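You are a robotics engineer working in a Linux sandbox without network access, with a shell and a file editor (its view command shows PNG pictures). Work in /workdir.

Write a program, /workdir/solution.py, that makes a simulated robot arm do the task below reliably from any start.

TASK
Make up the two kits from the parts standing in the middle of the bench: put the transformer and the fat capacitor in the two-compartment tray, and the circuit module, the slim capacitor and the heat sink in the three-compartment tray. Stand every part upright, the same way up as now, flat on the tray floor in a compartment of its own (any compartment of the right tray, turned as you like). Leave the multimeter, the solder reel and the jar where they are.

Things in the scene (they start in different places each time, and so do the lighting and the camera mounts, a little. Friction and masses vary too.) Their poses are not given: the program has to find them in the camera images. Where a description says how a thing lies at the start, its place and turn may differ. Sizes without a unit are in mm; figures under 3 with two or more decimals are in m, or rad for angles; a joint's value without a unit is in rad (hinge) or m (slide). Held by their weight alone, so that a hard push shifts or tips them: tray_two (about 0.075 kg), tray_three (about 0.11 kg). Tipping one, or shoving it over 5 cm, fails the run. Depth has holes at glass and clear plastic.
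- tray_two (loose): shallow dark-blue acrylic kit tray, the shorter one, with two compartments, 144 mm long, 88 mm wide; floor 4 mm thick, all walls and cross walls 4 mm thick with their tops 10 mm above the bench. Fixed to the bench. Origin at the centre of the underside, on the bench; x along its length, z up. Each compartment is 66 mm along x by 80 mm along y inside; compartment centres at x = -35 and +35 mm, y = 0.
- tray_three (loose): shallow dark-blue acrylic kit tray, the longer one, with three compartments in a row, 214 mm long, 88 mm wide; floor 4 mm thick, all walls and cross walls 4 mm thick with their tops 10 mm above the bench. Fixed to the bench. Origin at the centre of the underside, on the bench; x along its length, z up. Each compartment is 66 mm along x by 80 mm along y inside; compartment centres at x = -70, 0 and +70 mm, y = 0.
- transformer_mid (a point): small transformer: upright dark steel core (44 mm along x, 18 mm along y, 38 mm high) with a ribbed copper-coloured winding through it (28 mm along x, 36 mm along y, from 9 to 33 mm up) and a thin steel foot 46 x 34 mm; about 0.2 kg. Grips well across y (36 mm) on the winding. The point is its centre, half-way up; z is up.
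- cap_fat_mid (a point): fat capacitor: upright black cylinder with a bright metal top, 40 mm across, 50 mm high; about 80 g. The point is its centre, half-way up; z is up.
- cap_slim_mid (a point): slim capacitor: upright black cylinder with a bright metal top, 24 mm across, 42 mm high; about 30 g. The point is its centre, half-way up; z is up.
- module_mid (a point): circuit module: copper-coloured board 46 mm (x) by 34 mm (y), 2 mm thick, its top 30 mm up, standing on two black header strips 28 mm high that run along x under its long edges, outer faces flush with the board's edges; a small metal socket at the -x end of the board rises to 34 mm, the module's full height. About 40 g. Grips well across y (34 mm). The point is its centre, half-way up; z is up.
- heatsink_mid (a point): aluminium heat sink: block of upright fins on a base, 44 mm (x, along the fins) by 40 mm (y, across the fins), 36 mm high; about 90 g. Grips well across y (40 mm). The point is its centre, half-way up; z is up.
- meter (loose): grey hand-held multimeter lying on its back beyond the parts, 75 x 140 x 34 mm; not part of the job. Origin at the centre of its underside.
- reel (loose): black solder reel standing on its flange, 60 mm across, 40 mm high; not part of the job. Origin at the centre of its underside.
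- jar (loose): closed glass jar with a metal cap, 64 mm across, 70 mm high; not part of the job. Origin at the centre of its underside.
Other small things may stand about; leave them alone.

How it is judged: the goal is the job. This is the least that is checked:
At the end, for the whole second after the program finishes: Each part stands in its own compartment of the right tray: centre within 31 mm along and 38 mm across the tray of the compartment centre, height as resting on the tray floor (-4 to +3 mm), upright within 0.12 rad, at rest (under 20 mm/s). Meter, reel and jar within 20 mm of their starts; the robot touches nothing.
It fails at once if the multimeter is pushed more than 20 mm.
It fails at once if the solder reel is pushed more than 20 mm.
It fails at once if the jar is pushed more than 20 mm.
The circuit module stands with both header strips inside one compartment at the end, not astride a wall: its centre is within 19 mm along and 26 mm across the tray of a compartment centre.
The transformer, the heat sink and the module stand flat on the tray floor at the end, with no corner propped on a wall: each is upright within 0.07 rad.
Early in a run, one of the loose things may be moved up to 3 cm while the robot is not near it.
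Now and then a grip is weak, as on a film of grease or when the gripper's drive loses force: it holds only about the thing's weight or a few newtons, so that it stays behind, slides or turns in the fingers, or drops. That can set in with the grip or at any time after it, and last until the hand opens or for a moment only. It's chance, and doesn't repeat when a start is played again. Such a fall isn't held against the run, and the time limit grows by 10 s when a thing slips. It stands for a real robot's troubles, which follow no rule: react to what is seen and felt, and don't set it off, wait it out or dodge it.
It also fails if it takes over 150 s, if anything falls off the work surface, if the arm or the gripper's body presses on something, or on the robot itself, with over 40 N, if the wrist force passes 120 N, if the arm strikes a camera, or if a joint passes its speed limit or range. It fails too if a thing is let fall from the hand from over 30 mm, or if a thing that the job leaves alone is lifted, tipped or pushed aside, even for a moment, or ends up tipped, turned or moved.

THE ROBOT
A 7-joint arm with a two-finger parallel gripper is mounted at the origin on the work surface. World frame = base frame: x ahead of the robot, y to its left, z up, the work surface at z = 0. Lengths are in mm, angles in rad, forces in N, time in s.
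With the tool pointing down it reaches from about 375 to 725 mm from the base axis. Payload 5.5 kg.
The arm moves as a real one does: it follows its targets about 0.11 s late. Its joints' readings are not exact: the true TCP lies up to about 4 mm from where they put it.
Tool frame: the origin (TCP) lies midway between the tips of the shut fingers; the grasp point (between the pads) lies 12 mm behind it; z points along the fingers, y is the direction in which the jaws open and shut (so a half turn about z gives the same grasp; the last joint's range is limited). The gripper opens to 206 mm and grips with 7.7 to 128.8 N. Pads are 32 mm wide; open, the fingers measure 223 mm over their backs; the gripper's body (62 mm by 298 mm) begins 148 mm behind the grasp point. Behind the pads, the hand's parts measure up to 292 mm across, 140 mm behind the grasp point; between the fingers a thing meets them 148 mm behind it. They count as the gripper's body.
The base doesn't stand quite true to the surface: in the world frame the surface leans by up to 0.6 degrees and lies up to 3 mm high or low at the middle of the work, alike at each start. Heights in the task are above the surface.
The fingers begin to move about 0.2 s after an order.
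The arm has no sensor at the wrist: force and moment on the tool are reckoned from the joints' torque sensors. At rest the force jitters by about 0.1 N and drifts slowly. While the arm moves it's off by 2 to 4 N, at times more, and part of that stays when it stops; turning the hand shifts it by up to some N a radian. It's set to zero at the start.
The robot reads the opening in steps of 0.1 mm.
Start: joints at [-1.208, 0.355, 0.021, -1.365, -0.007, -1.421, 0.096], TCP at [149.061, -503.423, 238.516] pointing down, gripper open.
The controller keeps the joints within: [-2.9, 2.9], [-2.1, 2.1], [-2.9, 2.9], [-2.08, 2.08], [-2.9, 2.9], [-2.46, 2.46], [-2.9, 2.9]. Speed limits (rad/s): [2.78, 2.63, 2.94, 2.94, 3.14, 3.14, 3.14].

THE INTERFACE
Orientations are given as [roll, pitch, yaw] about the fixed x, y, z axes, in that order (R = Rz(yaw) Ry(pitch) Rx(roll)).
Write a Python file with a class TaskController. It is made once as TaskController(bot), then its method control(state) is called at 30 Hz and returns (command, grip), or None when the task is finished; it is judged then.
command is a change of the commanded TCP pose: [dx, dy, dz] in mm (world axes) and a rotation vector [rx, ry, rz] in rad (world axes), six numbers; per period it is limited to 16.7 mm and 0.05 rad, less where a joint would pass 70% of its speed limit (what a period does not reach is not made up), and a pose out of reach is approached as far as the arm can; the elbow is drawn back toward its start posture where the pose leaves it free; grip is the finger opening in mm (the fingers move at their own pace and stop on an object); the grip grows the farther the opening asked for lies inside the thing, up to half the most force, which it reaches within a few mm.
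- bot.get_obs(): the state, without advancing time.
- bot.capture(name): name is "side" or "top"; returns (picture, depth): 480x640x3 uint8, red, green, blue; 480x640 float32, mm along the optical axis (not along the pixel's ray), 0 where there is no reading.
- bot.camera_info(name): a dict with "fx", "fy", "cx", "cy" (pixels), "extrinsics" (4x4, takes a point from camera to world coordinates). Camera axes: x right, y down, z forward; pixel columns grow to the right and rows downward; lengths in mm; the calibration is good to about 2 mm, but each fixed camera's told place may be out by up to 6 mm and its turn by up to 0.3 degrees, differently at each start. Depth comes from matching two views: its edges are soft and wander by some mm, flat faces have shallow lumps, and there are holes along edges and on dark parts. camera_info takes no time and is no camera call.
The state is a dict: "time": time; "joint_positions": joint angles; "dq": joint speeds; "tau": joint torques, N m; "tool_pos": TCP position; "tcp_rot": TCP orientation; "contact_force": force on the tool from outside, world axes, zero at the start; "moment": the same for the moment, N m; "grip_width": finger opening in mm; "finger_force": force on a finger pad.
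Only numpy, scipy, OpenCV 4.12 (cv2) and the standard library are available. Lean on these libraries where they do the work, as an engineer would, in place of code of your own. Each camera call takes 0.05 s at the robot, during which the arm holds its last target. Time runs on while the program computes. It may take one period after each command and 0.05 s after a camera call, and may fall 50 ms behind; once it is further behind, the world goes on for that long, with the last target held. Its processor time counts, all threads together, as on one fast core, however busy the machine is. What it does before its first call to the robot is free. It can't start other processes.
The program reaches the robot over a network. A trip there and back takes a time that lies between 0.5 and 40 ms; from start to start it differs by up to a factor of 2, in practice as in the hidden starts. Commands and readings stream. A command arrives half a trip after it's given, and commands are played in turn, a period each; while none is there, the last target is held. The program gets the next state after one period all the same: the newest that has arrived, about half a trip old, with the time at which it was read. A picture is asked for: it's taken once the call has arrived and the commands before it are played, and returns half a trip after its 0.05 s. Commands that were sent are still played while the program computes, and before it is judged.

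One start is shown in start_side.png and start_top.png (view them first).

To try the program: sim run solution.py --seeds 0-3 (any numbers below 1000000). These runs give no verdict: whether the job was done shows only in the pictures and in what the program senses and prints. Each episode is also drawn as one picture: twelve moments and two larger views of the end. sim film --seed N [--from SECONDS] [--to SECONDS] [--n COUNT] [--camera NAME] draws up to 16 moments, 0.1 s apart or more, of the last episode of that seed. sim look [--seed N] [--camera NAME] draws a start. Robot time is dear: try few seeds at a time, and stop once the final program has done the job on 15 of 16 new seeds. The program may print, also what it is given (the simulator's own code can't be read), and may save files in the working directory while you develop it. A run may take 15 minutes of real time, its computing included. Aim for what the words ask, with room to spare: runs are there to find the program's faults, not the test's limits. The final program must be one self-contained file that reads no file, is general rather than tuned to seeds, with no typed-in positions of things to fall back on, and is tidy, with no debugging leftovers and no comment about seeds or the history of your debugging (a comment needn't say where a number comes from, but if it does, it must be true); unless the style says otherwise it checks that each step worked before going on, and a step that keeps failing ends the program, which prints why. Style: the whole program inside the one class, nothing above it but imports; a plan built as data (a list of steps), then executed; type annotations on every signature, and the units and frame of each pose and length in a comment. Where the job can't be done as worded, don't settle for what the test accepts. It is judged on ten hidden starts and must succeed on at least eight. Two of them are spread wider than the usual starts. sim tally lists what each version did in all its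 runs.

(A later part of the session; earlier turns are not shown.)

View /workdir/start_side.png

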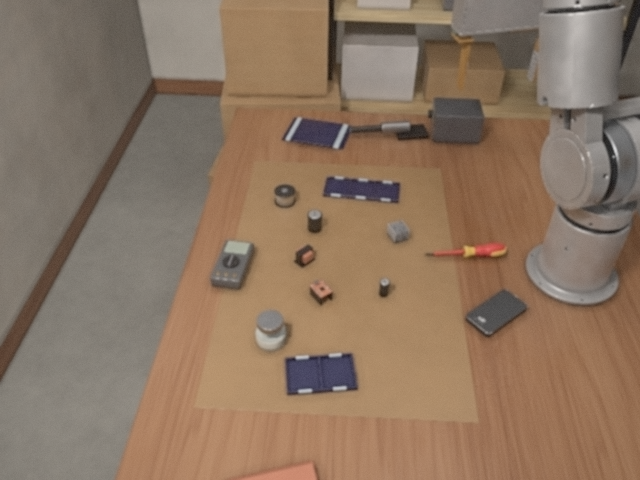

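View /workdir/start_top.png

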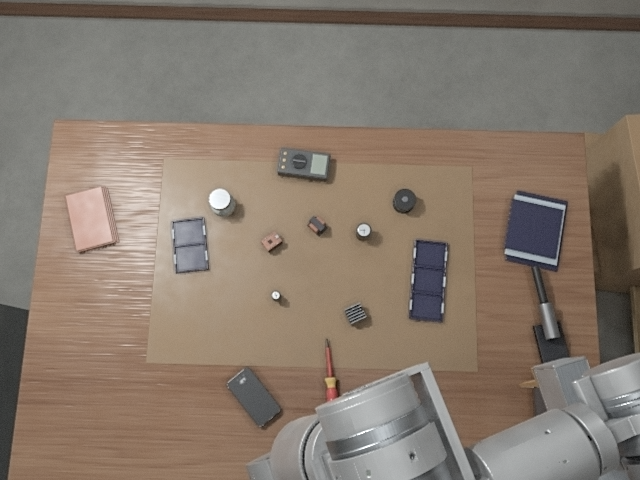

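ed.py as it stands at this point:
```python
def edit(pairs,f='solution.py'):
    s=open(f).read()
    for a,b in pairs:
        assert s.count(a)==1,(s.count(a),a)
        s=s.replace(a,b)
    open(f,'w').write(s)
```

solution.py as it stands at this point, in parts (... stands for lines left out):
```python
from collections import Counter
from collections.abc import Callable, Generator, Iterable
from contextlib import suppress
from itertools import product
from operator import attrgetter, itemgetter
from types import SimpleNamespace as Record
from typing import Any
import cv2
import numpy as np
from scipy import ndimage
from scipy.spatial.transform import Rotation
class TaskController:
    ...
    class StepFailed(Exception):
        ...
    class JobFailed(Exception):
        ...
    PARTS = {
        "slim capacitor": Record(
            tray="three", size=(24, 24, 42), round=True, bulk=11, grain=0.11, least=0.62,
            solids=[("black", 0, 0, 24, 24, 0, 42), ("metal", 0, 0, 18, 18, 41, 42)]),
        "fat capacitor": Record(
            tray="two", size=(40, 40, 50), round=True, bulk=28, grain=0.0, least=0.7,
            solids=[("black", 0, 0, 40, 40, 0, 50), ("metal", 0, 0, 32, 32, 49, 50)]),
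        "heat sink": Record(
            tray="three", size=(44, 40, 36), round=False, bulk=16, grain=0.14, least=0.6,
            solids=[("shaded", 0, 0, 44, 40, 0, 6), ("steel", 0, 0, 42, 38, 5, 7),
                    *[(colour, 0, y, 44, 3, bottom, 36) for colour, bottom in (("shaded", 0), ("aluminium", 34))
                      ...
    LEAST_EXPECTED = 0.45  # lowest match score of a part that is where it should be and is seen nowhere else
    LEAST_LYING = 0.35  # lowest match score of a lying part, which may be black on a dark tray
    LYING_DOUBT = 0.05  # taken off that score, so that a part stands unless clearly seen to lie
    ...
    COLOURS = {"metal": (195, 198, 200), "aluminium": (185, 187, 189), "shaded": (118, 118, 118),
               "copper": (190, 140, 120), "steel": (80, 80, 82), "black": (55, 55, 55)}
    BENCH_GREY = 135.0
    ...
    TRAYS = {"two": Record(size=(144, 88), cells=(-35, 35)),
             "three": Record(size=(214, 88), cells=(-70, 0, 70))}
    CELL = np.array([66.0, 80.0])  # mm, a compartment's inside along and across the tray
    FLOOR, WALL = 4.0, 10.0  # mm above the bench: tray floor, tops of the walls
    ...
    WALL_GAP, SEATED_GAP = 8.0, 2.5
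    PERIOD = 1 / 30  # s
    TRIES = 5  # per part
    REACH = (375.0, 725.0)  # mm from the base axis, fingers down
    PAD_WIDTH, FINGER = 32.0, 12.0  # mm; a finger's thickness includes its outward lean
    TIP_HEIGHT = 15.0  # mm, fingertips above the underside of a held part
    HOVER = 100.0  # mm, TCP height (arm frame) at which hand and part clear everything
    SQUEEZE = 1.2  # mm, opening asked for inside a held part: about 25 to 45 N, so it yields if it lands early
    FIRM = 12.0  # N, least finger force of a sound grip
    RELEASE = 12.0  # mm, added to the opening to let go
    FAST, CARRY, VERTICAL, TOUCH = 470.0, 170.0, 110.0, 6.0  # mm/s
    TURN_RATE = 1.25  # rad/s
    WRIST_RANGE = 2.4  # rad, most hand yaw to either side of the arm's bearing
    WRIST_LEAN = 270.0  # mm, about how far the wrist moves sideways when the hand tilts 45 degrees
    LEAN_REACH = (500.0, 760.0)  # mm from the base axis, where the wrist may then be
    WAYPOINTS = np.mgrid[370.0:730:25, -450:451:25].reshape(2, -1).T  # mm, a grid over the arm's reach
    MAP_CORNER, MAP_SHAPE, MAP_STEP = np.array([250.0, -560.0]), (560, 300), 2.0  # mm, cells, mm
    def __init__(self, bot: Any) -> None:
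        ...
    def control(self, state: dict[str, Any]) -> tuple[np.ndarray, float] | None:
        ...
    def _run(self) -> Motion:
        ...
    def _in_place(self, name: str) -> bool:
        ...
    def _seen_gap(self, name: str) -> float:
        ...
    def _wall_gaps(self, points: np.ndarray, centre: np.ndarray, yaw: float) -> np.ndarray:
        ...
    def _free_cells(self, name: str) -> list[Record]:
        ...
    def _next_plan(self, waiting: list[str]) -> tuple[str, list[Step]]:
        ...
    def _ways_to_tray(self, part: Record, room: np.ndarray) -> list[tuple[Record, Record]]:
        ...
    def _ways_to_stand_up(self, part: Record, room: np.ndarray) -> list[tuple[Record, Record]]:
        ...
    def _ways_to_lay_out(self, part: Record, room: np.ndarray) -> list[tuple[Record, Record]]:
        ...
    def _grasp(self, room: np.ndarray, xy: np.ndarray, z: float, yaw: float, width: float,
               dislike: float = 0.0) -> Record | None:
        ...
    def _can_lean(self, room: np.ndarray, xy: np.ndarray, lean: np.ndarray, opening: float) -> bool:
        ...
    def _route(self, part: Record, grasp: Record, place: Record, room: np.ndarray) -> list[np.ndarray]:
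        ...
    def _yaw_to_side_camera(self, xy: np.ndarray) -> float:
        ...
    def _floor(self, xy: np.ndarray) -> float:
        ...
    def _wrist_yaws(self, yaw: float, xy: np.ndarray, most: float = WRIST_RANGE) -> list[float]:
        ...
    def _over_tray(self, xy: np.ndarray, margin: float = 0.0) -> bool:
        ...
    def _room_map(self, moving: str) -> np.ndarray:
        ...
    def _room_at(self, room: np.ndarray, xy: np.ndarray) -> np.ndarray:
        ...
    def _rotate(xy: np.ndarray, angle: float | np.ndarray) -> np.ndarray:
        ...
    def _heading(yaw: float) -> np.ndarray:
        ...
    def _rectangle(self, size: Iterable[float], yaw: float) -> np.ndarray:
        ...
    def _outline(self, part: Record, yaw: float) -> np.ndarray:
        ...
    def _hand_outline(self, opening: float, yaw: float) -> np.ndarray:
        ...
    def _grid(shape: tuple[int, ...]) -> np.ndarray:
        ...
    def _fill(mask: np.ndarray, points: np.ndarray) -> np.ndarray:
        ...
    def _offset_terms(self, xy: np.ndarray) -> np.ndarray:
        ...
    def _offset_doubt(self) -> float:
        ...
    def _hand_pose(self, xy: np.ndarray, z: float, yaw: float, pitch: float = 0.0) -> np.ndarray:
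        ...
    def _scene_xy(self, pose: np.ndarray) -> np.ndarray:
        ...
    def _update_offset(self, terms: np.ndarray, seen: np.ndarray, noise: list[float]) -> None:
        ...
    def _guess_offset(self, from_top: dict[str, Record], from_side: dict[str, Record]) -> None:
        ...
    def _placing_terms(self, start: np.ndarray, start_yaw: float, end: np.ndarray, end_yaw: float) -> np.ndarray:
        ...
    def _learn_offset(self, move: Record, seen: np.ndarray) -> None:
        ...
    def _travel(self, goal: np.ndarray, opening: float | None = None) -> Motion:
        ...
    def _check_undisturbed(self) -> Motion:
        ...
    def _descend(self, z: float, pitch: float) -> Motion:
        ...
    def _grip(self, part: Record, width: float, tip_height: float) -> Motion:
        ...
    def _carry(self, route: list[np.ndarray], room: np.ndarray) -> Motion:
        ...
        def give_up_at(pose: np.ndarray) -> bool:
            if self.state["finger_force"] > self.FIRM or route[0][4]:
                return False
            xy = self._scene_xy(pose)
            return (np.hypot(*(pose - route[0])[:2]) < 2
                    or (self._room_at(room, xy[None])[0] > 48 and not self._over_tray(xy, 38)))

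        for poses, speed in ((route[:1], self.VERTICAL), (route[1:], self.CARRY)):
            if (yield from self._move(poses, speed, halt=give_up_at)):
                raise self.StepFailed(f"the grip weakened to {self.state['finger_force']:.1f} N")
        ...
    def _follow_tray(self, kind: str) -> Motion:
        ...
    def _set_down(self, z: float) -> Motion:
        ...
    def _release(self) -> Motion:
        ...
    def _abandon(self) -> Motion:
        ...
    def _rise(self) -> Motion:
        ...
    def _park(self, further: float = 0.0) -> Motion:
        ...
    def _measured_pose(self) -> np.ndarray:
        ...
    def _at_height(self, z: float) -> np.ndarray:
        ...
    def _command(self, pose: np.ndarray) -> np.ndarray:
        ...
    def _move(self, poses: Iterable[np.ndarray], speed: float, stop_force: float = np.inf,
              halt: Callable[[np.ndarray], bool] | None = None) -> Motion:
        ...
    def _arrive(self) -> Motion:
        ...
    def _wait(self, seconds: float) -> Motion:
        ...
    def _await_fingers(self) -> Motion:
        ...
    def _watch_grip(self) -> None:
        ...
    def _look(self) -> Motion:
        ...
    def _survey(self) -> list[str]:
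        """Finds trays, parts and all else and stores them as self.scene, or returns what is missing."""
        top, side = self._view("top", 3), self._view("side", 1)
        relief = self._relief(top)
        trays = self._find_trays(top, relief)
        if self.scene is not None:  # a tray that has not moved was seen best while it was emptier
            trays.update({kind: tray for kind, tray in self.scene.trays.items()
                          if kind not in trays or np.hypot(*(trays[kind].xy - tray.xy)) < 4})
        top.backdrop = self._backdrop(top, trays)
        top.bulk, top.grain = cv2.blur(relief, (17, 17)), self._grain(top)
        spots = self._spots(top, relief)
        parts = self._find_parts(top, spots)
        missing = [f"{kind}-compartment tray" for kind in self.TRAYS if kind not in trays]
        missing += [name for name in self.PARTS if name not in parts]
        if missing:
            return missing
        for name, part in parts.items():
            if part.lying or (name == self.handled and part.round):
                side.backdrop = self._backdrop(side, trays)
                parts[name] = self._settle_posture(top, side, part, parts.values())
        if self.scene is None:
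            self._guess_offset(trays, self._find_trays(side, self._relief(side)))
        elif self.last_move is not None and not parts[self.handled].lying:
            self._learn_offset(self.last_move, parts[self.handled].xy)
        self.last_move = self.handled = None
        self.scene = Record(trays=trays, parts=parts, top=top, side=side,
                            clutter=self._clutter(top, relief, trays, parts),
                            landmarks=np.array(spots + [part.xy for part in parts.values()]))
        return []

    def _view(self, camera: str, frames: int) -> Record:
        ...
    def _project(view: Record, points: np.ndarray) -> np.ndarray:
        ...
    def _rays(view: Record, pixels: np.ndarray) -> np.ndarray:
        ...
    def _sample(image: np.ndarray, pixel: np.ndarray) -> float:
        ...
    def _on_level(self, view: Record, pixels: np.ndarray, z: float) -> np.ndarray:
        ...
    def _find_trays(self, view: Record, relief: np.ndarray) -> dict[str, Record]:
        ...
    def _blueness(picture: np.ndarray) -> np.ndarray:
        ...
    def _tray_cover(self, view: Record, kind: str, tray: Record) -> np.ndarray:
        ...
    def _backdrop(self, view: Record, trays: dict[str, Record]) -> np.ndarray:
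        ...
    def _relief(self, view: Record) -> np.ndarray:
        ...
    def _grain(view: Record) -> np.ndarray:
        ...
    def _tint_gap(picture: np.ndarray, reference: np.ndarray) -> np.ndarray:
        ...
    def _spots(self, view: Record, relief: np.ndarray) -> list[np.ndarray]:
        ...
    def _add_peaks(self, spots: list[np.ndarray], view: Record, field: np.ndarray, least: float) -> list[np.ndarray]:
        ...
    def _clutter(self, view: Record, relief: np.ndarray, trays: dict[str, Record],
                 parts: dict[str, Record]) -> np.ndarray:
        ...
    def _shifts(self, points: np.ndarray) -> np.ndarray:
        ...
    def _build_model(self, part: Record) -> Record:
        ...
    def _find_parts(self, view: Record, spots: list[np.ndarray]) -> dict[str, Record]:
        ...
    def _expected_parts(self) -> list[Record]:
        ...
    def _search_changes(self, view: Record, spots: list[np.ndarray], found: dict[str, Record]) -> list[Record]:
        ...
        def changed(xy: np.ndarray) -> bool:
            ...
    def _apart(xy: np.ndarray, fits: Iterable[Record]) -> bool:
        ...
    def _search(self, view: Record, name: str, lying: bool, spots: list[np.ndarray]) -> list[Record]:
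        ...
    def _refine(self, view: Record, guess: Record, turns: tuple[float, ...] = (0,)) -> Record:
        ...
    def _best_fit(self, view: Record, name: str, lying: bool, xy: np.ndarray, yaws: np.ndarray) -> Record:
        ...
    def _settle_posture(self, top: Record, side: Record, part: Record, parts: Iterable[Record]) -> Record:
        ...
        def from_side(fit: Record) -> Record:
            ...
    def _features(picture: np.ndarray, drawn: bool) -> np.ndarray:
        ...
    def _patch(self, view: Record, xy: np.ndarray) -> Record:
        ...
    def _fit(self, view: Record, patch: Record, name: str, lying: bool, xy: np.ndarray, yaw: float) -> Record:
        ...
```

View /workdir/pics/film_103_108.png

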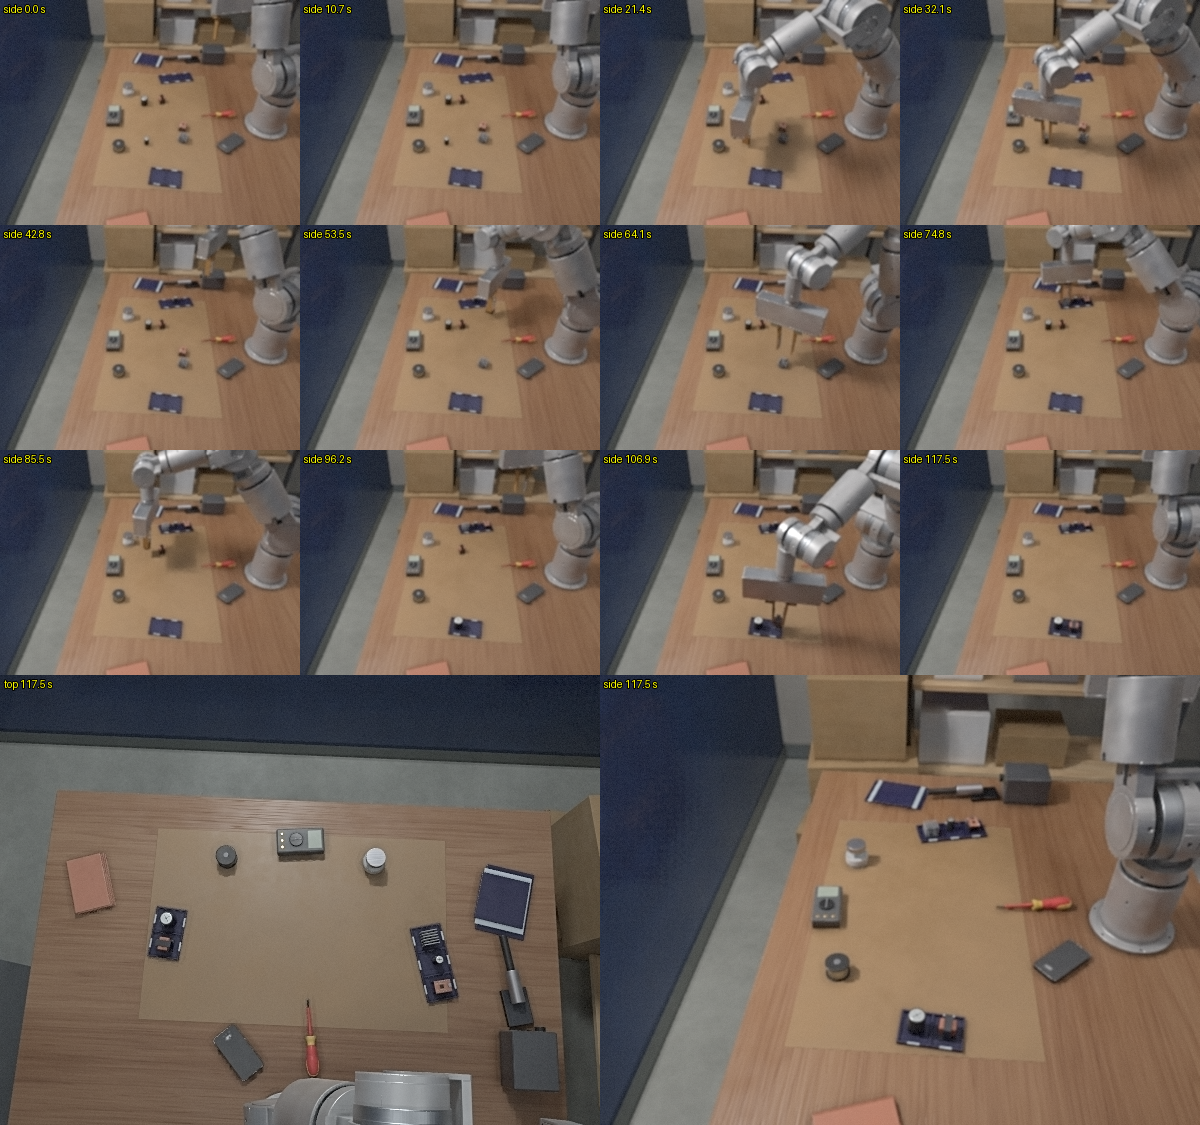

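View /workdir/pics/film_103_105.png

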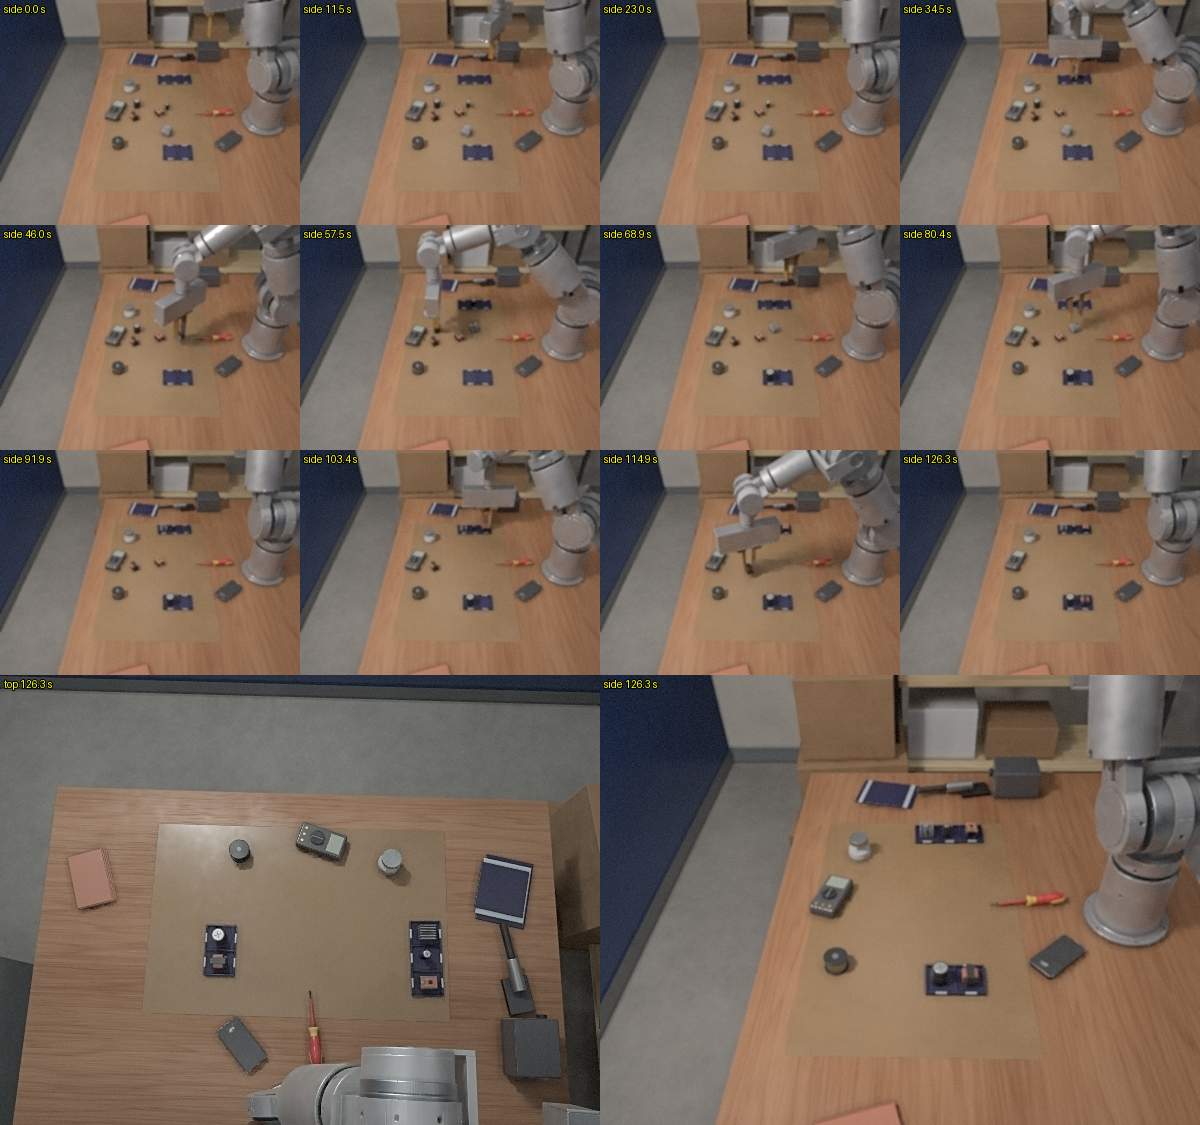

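```bash
cd /workdir && python3 - <<'E'
from ed import edit
edit([
('''raise self.StepFailed(f"the grip weakened to {self.state['finger_force']:.1f} N")''','''raise self.StepFailed(f"the grip fell below {self.FIRM:.0f} N")'''),
('''        self.last_move = self.handled = None
''','''        self.last_move = self.handled = None
        spots = [xy for xy in spots if abs(xy[1]) < abs(self.WAYPOINTS[:, 1]).max() + 50]  # in the hand's way
'''),
])
E
sim run solution.py --seeds 110-115
cat > sheet.py <<'E'
import sys,glob,cv2,numpy as np
ims=[]
for s in sys.argv[1:]:
    f=max(glob.glob(f'pics/film_*_{s}.png'),key=lambda x:int(x.split('_')[1]));i=cv2.imread(f)[675:]
    t=cv2.resize(i[110:370,110:500],None,fx=1.5,fy=1.5,interpolation=cv2.INTER_CUBIC);d=cv2.resize(i[110:400,770:1050],(377,390),interpolation=cv2.INTER_CUBIC)
    o=np.hstack([t,d]);cv2.putText(o,s,(5,25),0,.9,(0,255,255),2);ims.append(o)
if len(ims)%2: ims.append(ims[0]*0)
cv2.imwrite('sheet.png',np.vstack([np.hstack(ims[k:k+2]) for k in range(0,len(ims),2)]))
E
python3 sheet.py 110 111 112 113 114 115
```

View /workdir/sheet.png

```text
seed 110: ran (89.71 s, 4.78 s of it while the program computed)
  peaks (forces smoothed over 0.04 s; joint_speed as a share of its limit): {'wrist_N': 60.08, 'joint_speed': 0.32}
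  printed:
    Both kits are made up. Gaps to the walls, mm: slim capacitor 17, fat capacitor 12, heat sink 12, circuit module 14, transformer 13.
seed 111: ran (89.74 s, 6.13 s of it while the program computed)
  peaks (forces smoothed over 0.04 s; joint_speed as a share of its limit): {'wrist_N': 32.81, 'joint_speed': 0.31}
  printed:
    Both kits are made up. Gaps to the walls, mm: slim capacitor 12, fat capacitor 12, heat sink 11, circuit module 13, transformer 9.
seed 112: ran (100.45 s, 7.87 s of it while the program computed)
  peaks (forces smoothed over 0.04 s; joint_speed as a share of its limit): {'wrist_N': 25.29, 'joint_speed': 0.3}
  printed:
    7.4 s, slim capacitor: something on the bench has moved
    Both kits are made up. Gaps to the walls, mm: slim capacitor 16, fat capacitor 12, heat sink 13, circuit module 15, transformer 13.
seed 113: ran (104.09 s, 7.85 s of it while the program computed)
  peaks (forces smoothed over 0.04 s; joint_speed as a share of its limit): {'wrist_N': 24.63, 'joint_speed': 0.33}
  printed:
    46.2 s, circuit module: the grip fell below 12 N
    Both kits are made up. Gaps to the walls, mm: slim capacitor 12, fat capacitor 13, heat sink 8, circuit module 14, transformer 12.
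seed 114: ran (86.75 s, 6.14 s of it while the program computed)
  peaks (forces smoothed over 0.04 s; joint_speed as a share of its limit): {'wrist_N': 20.65, 'joint_speed': 0.3}
  printed:
    Both kits are made up. Gaps to the walls, mm: slim capacitor 16, fat capacitor 13, heat sink 11, circuit module 14, transformer 14.
seed 115: ran (92.44 s, 5.81 s of it while the program computed)
  peaks (forces smoothed over 0.04 s; joint_speed as a share of its limit): {'wrist_N': 48.85, 'joint_speed': 0.34}
  printed:
    Both kits are made up. Gaps to the walls, mm: slim capacitor 15, fat capacitor 12, heat sink 12, circuit module 16, transformer 12.
seed 110 drawn, picture: /workdir/pics/film_109_110.png
seed 111 drawn, picture: /workdir/pics/film_109_111.png
seed 112 drawn, picture: /workdir/pics/film_109_112.png
seed 113 drawn, picture: /workdir/pics/film_109_113.png
seed 114 drawn, picture: /workdir/pics/film_109_114.png
seed 115 drawn, picture: /workdir/pics/film_109_115.png
6 run
```

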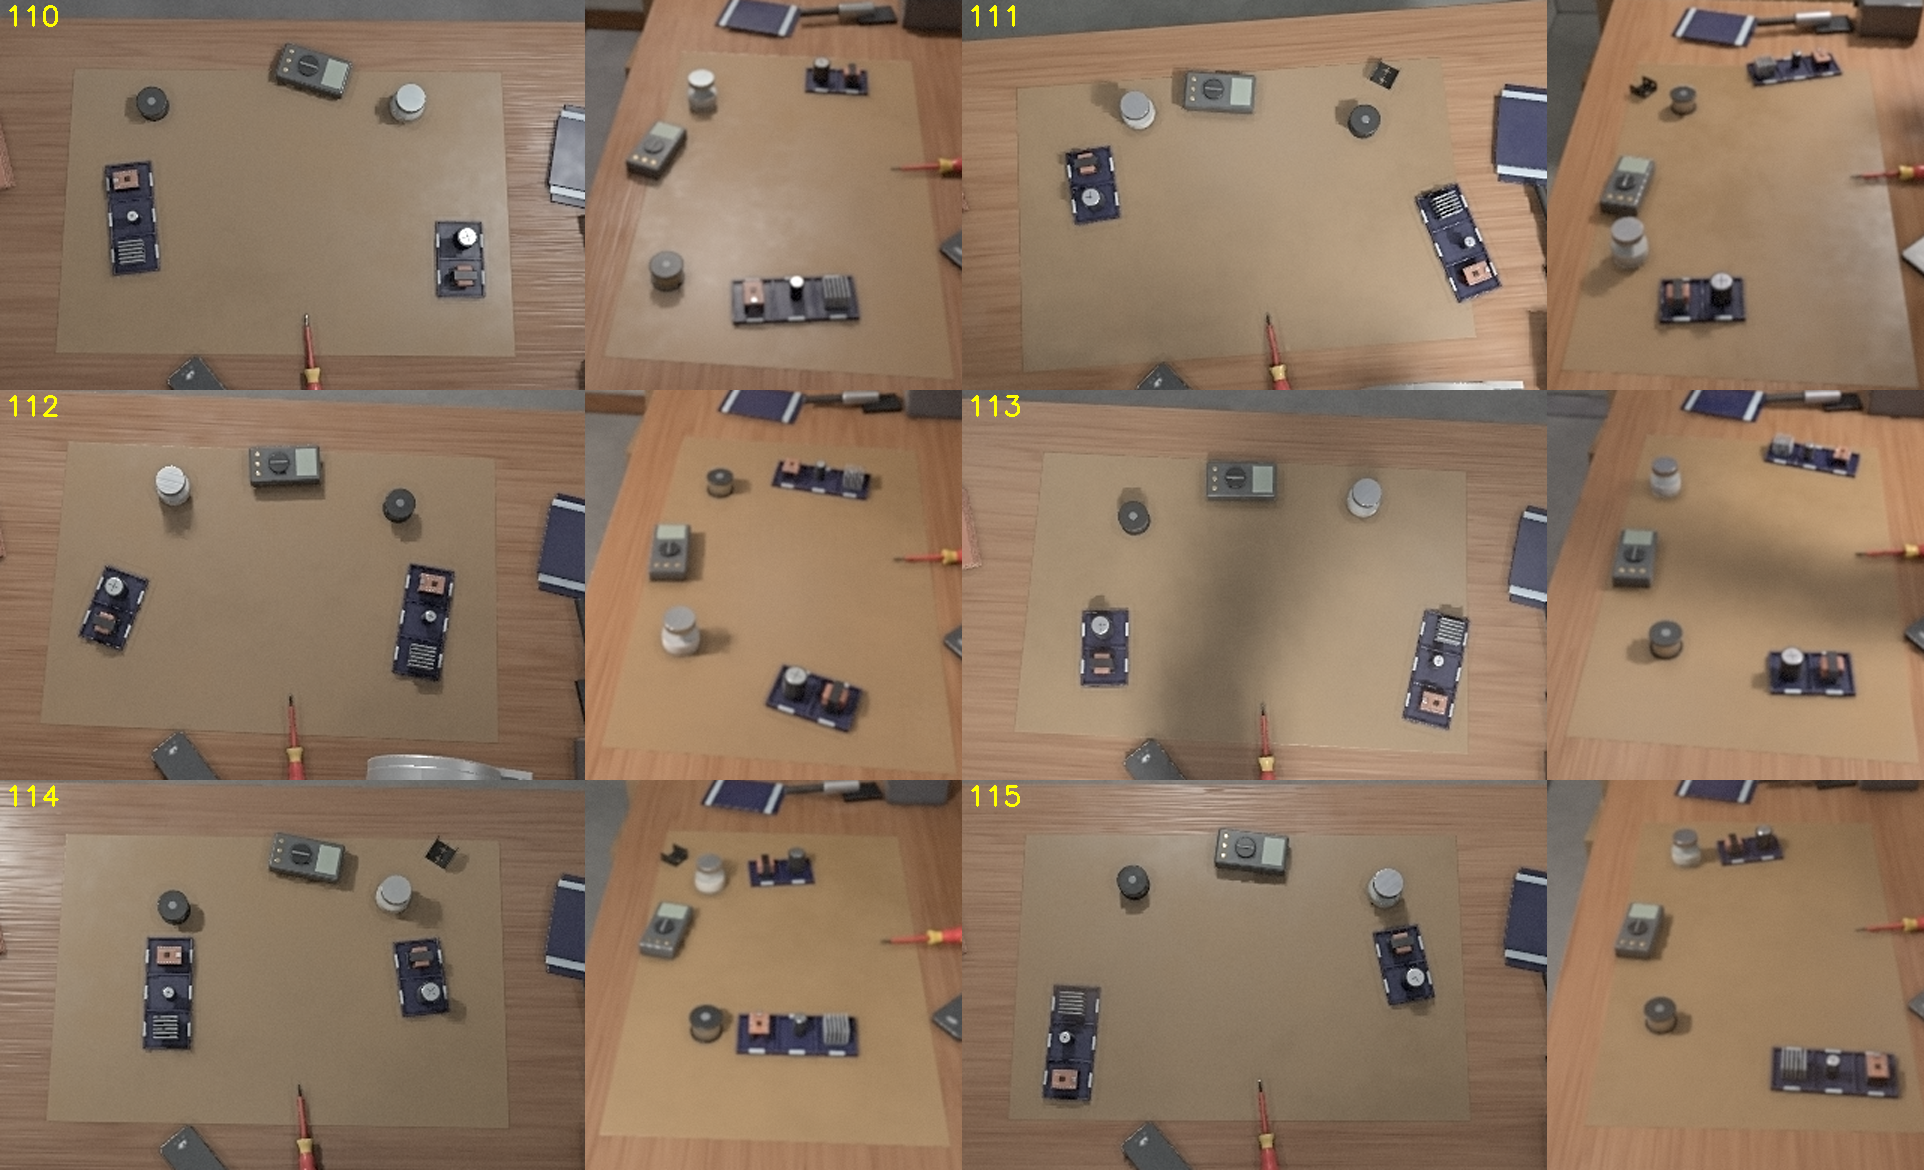

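```bash
cd /workdir && sim run solution.py --seeds 116-120 && python3 sheet.py 116 117 118 119 120
```

View /workdir/sheet.png

```text
seed 116: ran (112.16 s, 7.45 s of it while the program computed)
  peaks (forces smoothed over 0.04 s; joint_speed as a share of its limit): {'wrist_N': 15.77, 'joint_speed': 0.45}
  printed:
    5.9 s, slim capacitor: something on the bench has moved
    32.5 s, fat capacitor: the grip fell below 12 N
    Both kits are made up. Gaps to the walls, mm: slim capacitor 21, fat capacitor 13, heat sink 10, circuit module 15, transformer 11.
seed 117: ran (87.48 s, 5.47 s of it while the program computed)
  peaks (forces smoothed over 0.04 s; joint_speed as a share of its limit): {'wrist_N': 30.44, 'joint_speed': 0.3}
  printed:
    Both kits are made up. Gaps to the walls, mm: slim capacitor 20, fat capacitor 13, heat sink 13, circuit module 13, transformer 10.
seed 118: ran (99.81 s, 7.48 s of it while the program computed)
  peaks (forces smoothed over 0.04 s; joint_speed as a share of its limit): {'wrist_N': 26.57, 'joint_speed': 0.31}
  printed:
    7.9 s, slim capacitor: something on the bench has moved
    Both kits are made up. Gaps to the walls, mm: slim capacitor 18, fat capacitor 12, heat sink 12, circuit module 14, transformer 11.
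seed 119: ran (98.76 s, 4.68 s of it while the program computed)
  peaks (forces smoothed over 0.04 s; joint_speed as a share of its limit): {'wrist_N': 37.9, 'joint_speed': 0.34}
  printed:
    5.5 s, slim capacitor: something on the bench has moved
    Both kits are made up. Gaps to the walls, mm: slim capacitor 20, fat capacitor 8, heat sink 11, circuit module 15, transformer 11.
seed 120: ran (104.02 s, 7.91 s of it while the program computed)
  peaks (forces smoothed over 0.04 s; joint_speed as a share of its limit): {'wrist_N': 28.66, 'joint_speed': 0.36}
  printed:
    6.4 s, slim capacitor: something on the bench has moved
    80.2 s, transformer: it slipped out of the fingers
    Both kits are made up. Gaps to the walls, mm: slim capacitor 14, fat capacitor 13, heat sink 10, circuit module 12, transformer 13.
seed 116 drawn, picture: /workdir/pics/film_114_116.png
seed 117 drawn, picture: /workdir/pics/film_114_117.png
seed 118 drawn, picture: /workdir/pics/film_114_118.png
seed 119 drawn, picture: /workdir/pics/film_114_119.png
seed 120 drawn, picture: /workdir/pics/film_114_120.png
5 run
```

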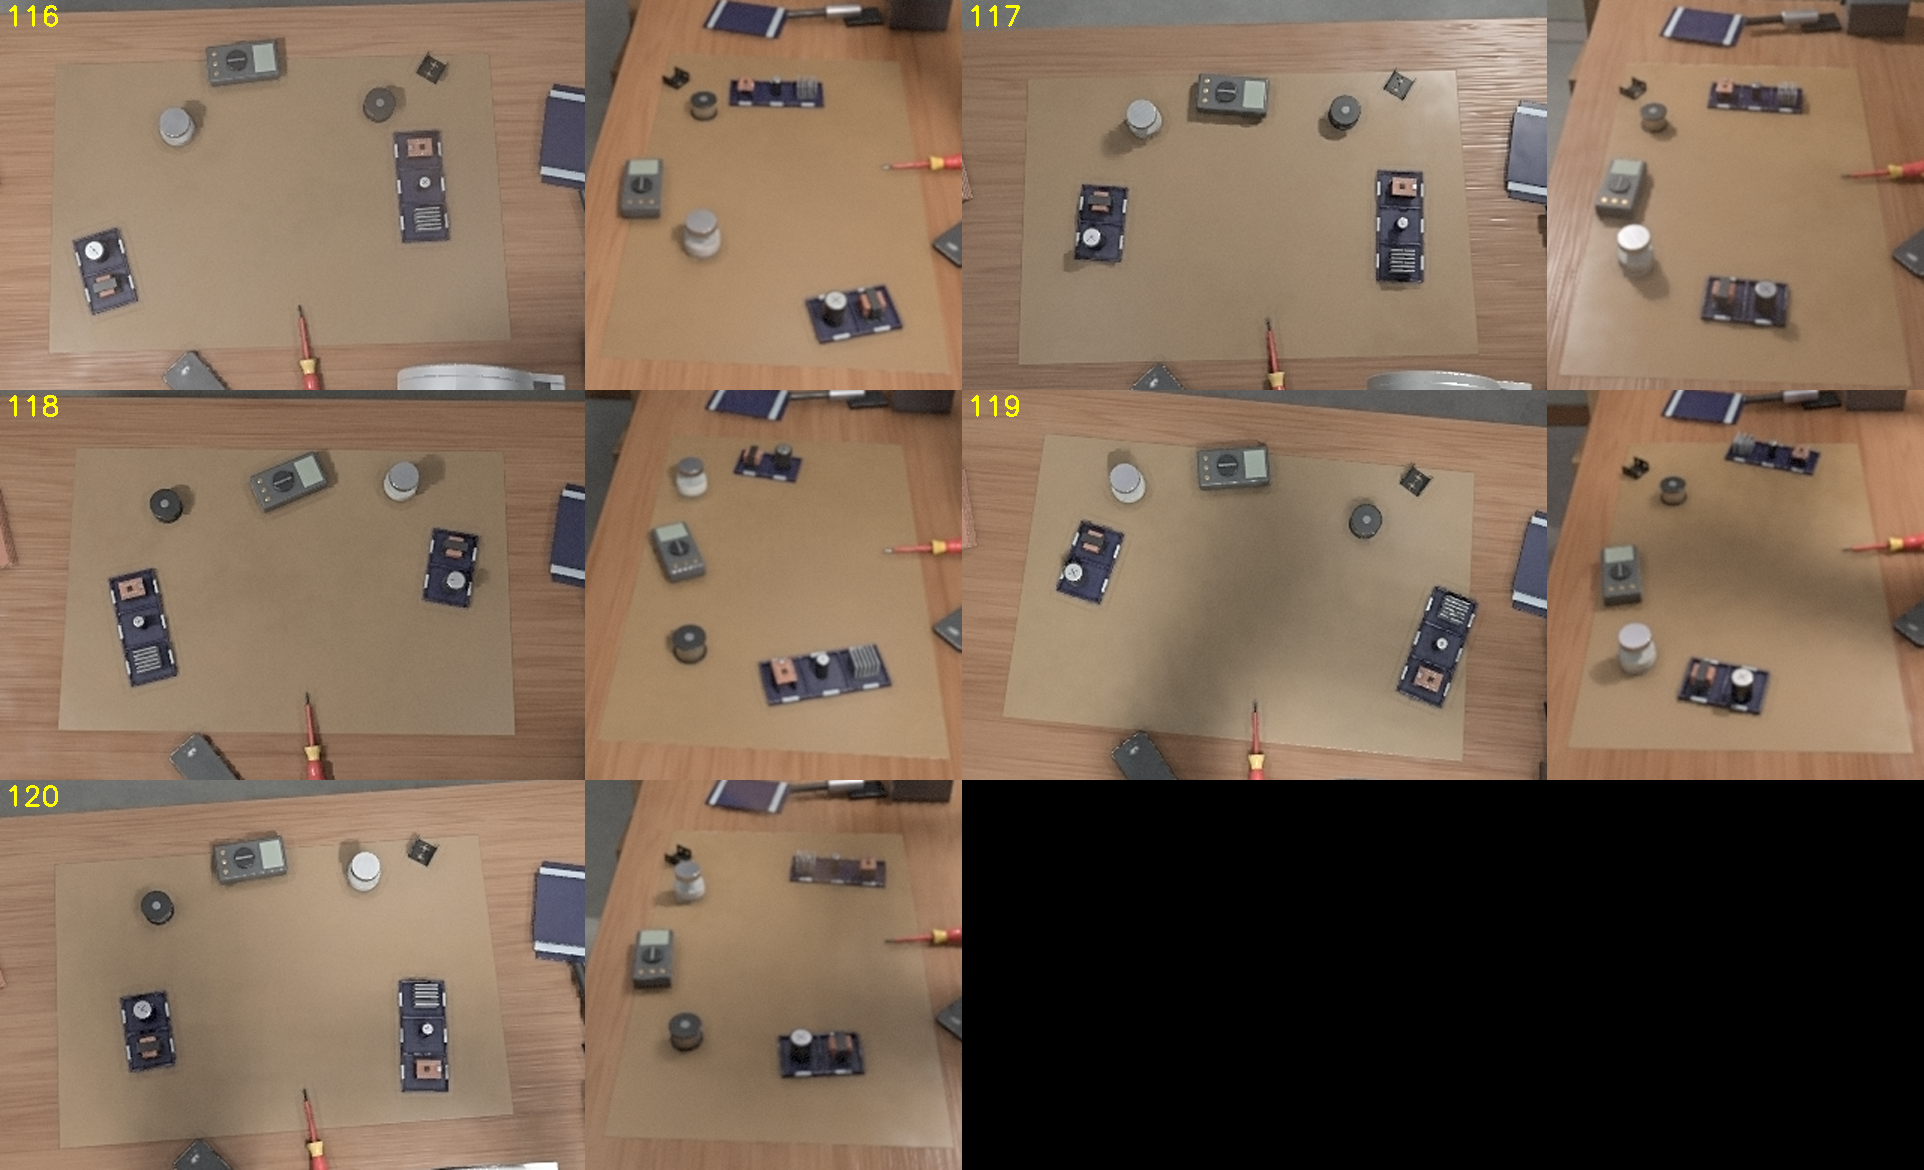

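```bash
cd /workdir && sim film --seed 120 --from 78.6 --to 81.6 --n 12 --camera side; sim run solution.py --seeds 121-125 && python3 sheet.py 121 122 123 124 125
```

View /workdir/sheet.png

```text
picture: /workdir/pics/part_1_120.png
seed 121: ran (108.76 s, 9.08 s of it while the program computed)
  peaks (forces smoothed over 0.04 s; joint_speed as a share of its limit): {'wrist_N': 33.7, 'joint_speed': 0.32}
  printed:
    7.9 s, slim capacitor: something on the bench has moved
    66.5 s, circuit module: the grip fell below 12 N
    Both kits are made up. Gaps to the walls, mm: slim capacitor 19, fat capacitor 12, heat sink 12, circuit module 15, transformer 13.
seed 122: ran (104.47 s, 6.22 s of it while the program computed)
  peaks (forces smoothed over 0.04 s; joint_speed as a share of its limit): {'wrist_N': 16.72, 'joint_speed': 0.32}
  printed:
    5.9 s, slim capacitor: something on the bench has moved
    48.2 s, heat sink: the grip fell below 12 N
    Both kits are made up. Gaps to the walls, mm: slim capacitor 19, fat capacitor 11, heat sink 10, circuit module 14, transformer 11.
seed 123: ran (91.63 s, 4.06 s of it while the program computed)
  peaks (forces smoothed over 0.04 s; joint_speed as a share of its limit): {'wrist_N': 22.82, 'joint_speed': 0.33}
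  printed:
    Both kits are made up. Gaps to the walls, mm: slim capacitor 18, fat capacitor 10, heat sink 11, circuit module 15, transformer 14.
seed 124: ran (120.81 s, 6.95 s of it while the program computed)
  peaks (forces smoothed over 0.04 s; joint_speed as a share of its limit): {'wrist_N': 27.47, 'joint_speed': 0.29}
  printed:
    6.4 s, slim capacitor: something on the bench has moved
    34.7 s, fat capacitor: the grip fell below 12 N
    79.8 s, circuit module: something on the bench has moved
    Both kits are made up. Gaps to the walls, mm: slim capacitor 9, fat capacitor 13, heat sink 11, circuit module 14, transformer 14.
seed 125: ran (111.32 s, 7.15 s of it while the program computed)
  peaks (forces smoothed over 0.04 s; joint_speed as a share of its limit): {'wrist_N': 44.29, 'joint_speed': 0.61}
  printed:
    5.9 s, slim capacitor: something on the bench has moved
    15.0 s, slim capacitor: the grip fell below 12 N
    Both kits are made up. Gaps to the walls, mm: slim capacitor 20, fat capacitor 12, heat sink 12, circuit module 14, transformer 14.
seed 121 drawn, picture: /workdir/pics/film_119_121.png
seed 122 drawn, picture: /workdir/pics/film_119_122.png
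seed 123 drawn, picture: /workdir/pics/film_119_123.png
seed 124 drawn, picture: /workdir/pics/film_119_124.png
seed 125 drawn, picture: /workdir/pics/film_119_125.png
5 run
```

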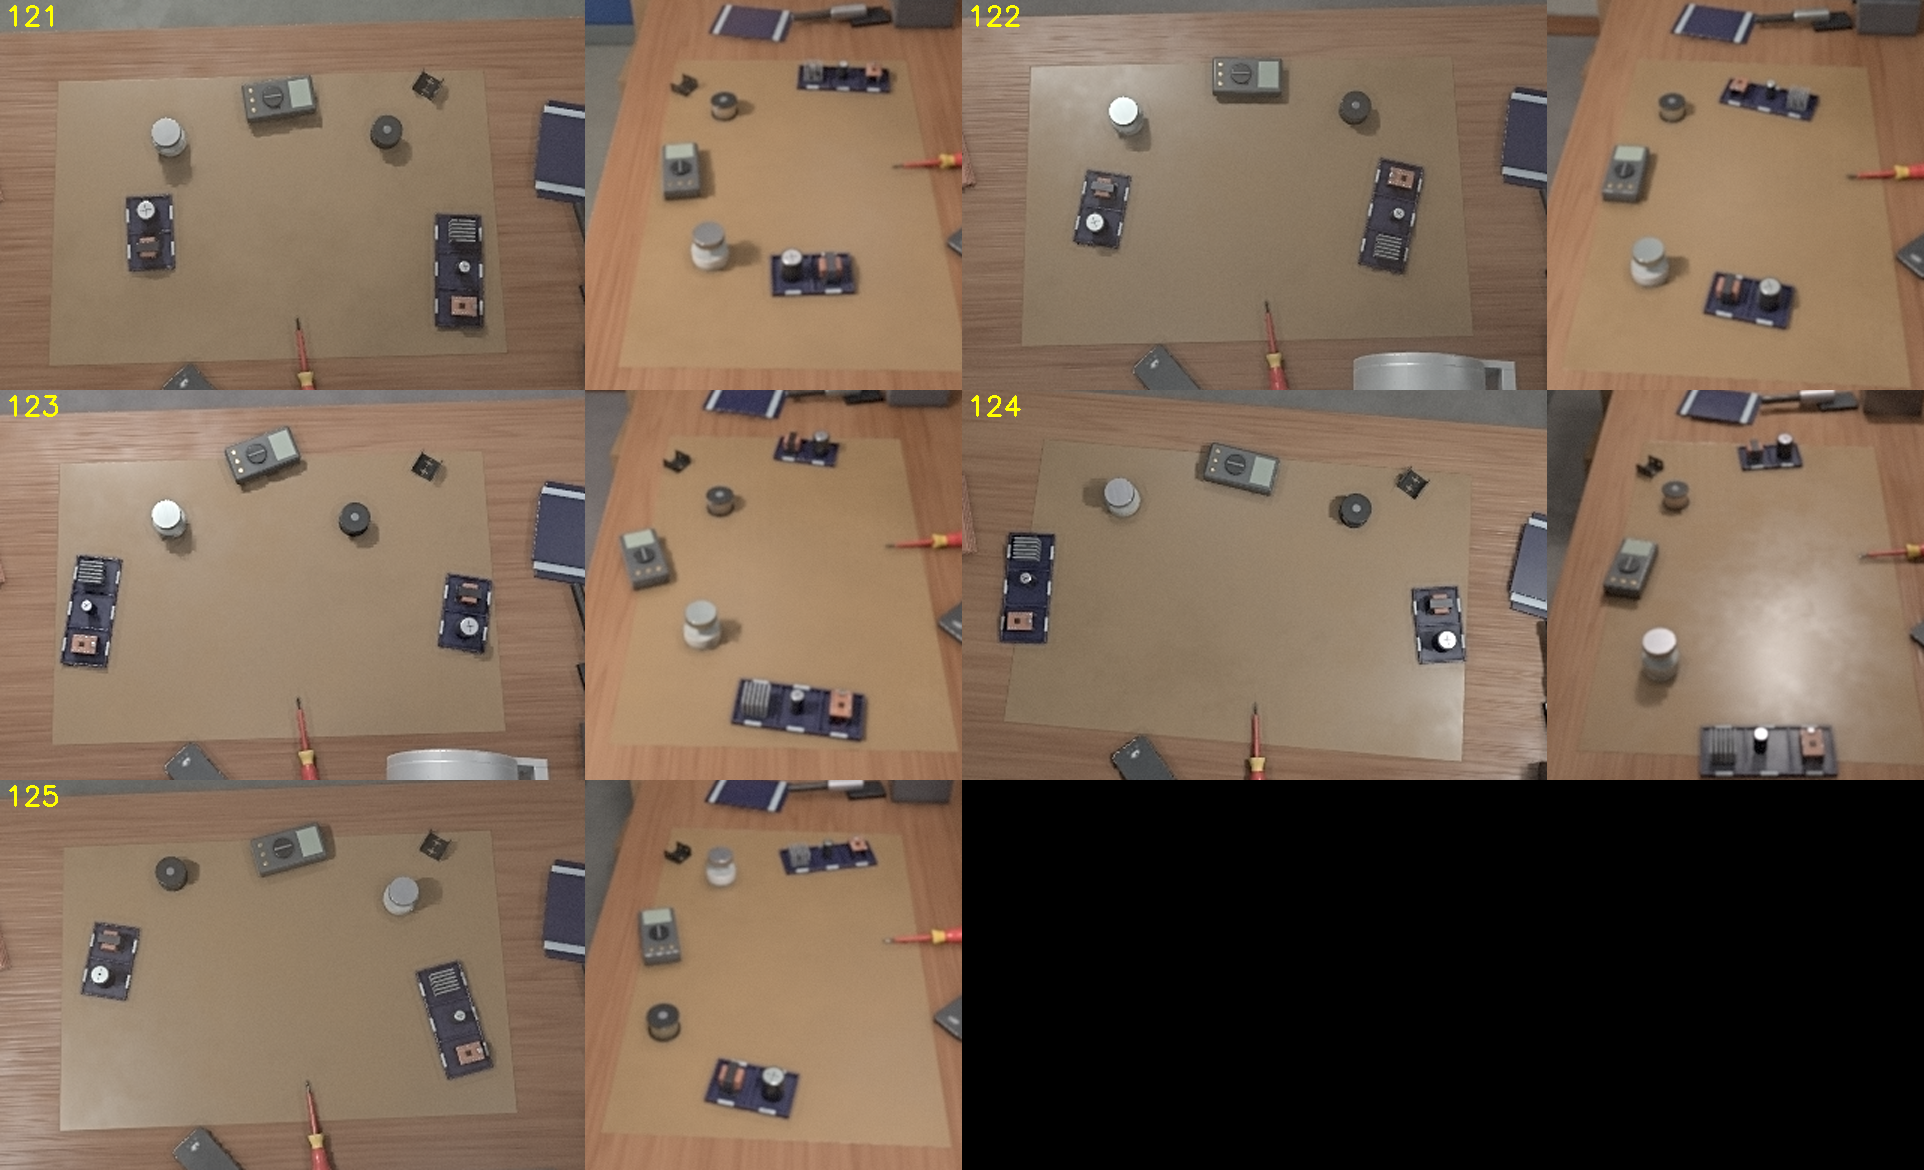

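View /workdir/pics/part_1_120.png

View /workdir/pics/film_119_124.png

```bash
cd /workdir && sim tally | tail -40; grep -n -i -E "seed|debug|todo|open\(|pickle" solution.py; awk 'length>120' solution.py; wc -l solution.py
```

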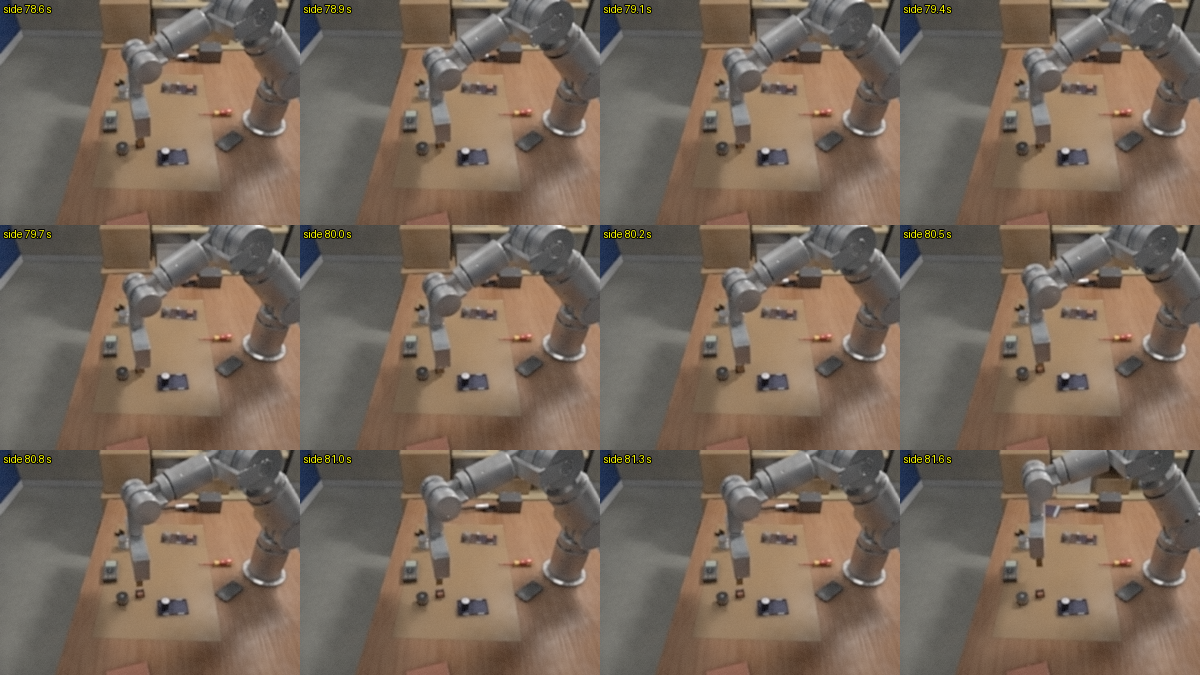

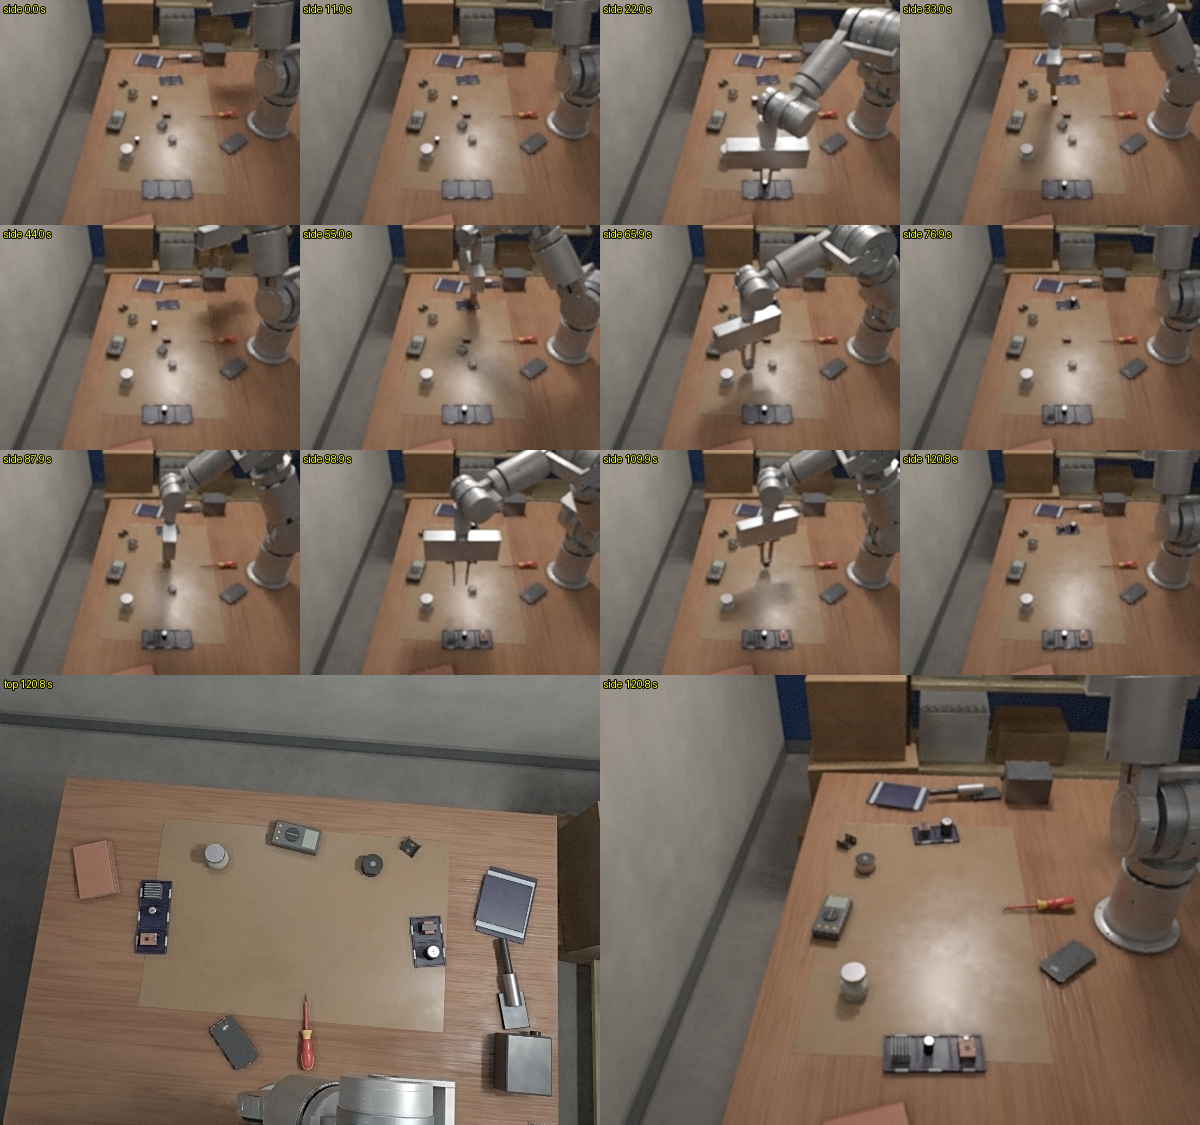

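```text
versions 1-4: 50 runs
version 5, dev.py: 4 runs, on seeds 0-3; peak wrist force 52 N, highest fall 0 mm, largest shift of a thing to be left alone 0 mm
version 6, dev.py: 8 runs, on seeds 3-10; peak wrist force 55 N, highest fall 0 mm, largest shift of a thing to be left alone 0 mm
version 7, dev.py: 8 runs, on seeds 20-27; peak wrist force 72 N, highest fall 3 mm, largest shift of a thing to be left alone 0 mm
version 8, dev.py: 4 runs, on seeds 20-21,25,41; peak wrist force 41 N, highest fall 16 mm, largest shift of a thing to be left alone 0 mm
version 9, dev.py: 4 runs, on seeds 20-21,25,42; peak wrist force 7 N, highest fall 0 mm, largest shift of a thing to be left alone 0 mm
version 10, dev.py: 4 runs, on seeds 20-21,25,42; peak wrist force 38 N, highest fall 16 mm, largest shift of a thing to be left alone 0 mm
version 11, dev.py: 6 runs, on seeds 0,3-5,25,42; peak wrist force 74 N, highest fall 15 mm, largest shift of a thing to be left alone 0 mm
version 12, dev.py: 4 runs, on seeds 21,25,42-43; peak wrist force 15 N, highest fall 16 mm, largest shift of a thing to be left alone 0 mm
version 13, solution.py: 4 runs, on seeds 100-103; peak wrist force 36 N, highest fall 0 mm, largest shift of a thing to be left alone 0 mm
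version 14, dev.py: 1 runs, on seeds 102; peak wrist force 36 N, highest fall 0 mm, largest shift of a thing to be left alone 0 mm
version 15, solution.py: 6 runs, on seeds 104-109; peak wrist force 56 N, highest fall 0 mm, largest shift of a thing to be left alone 0 mm
version 16, solution.py as it stands: 16 runs, on seeds 110-125; peak wrist force 60 N, highest fall 12 mm, largest shift of a thing to be left alone 0 mm
1028 solution.py
```

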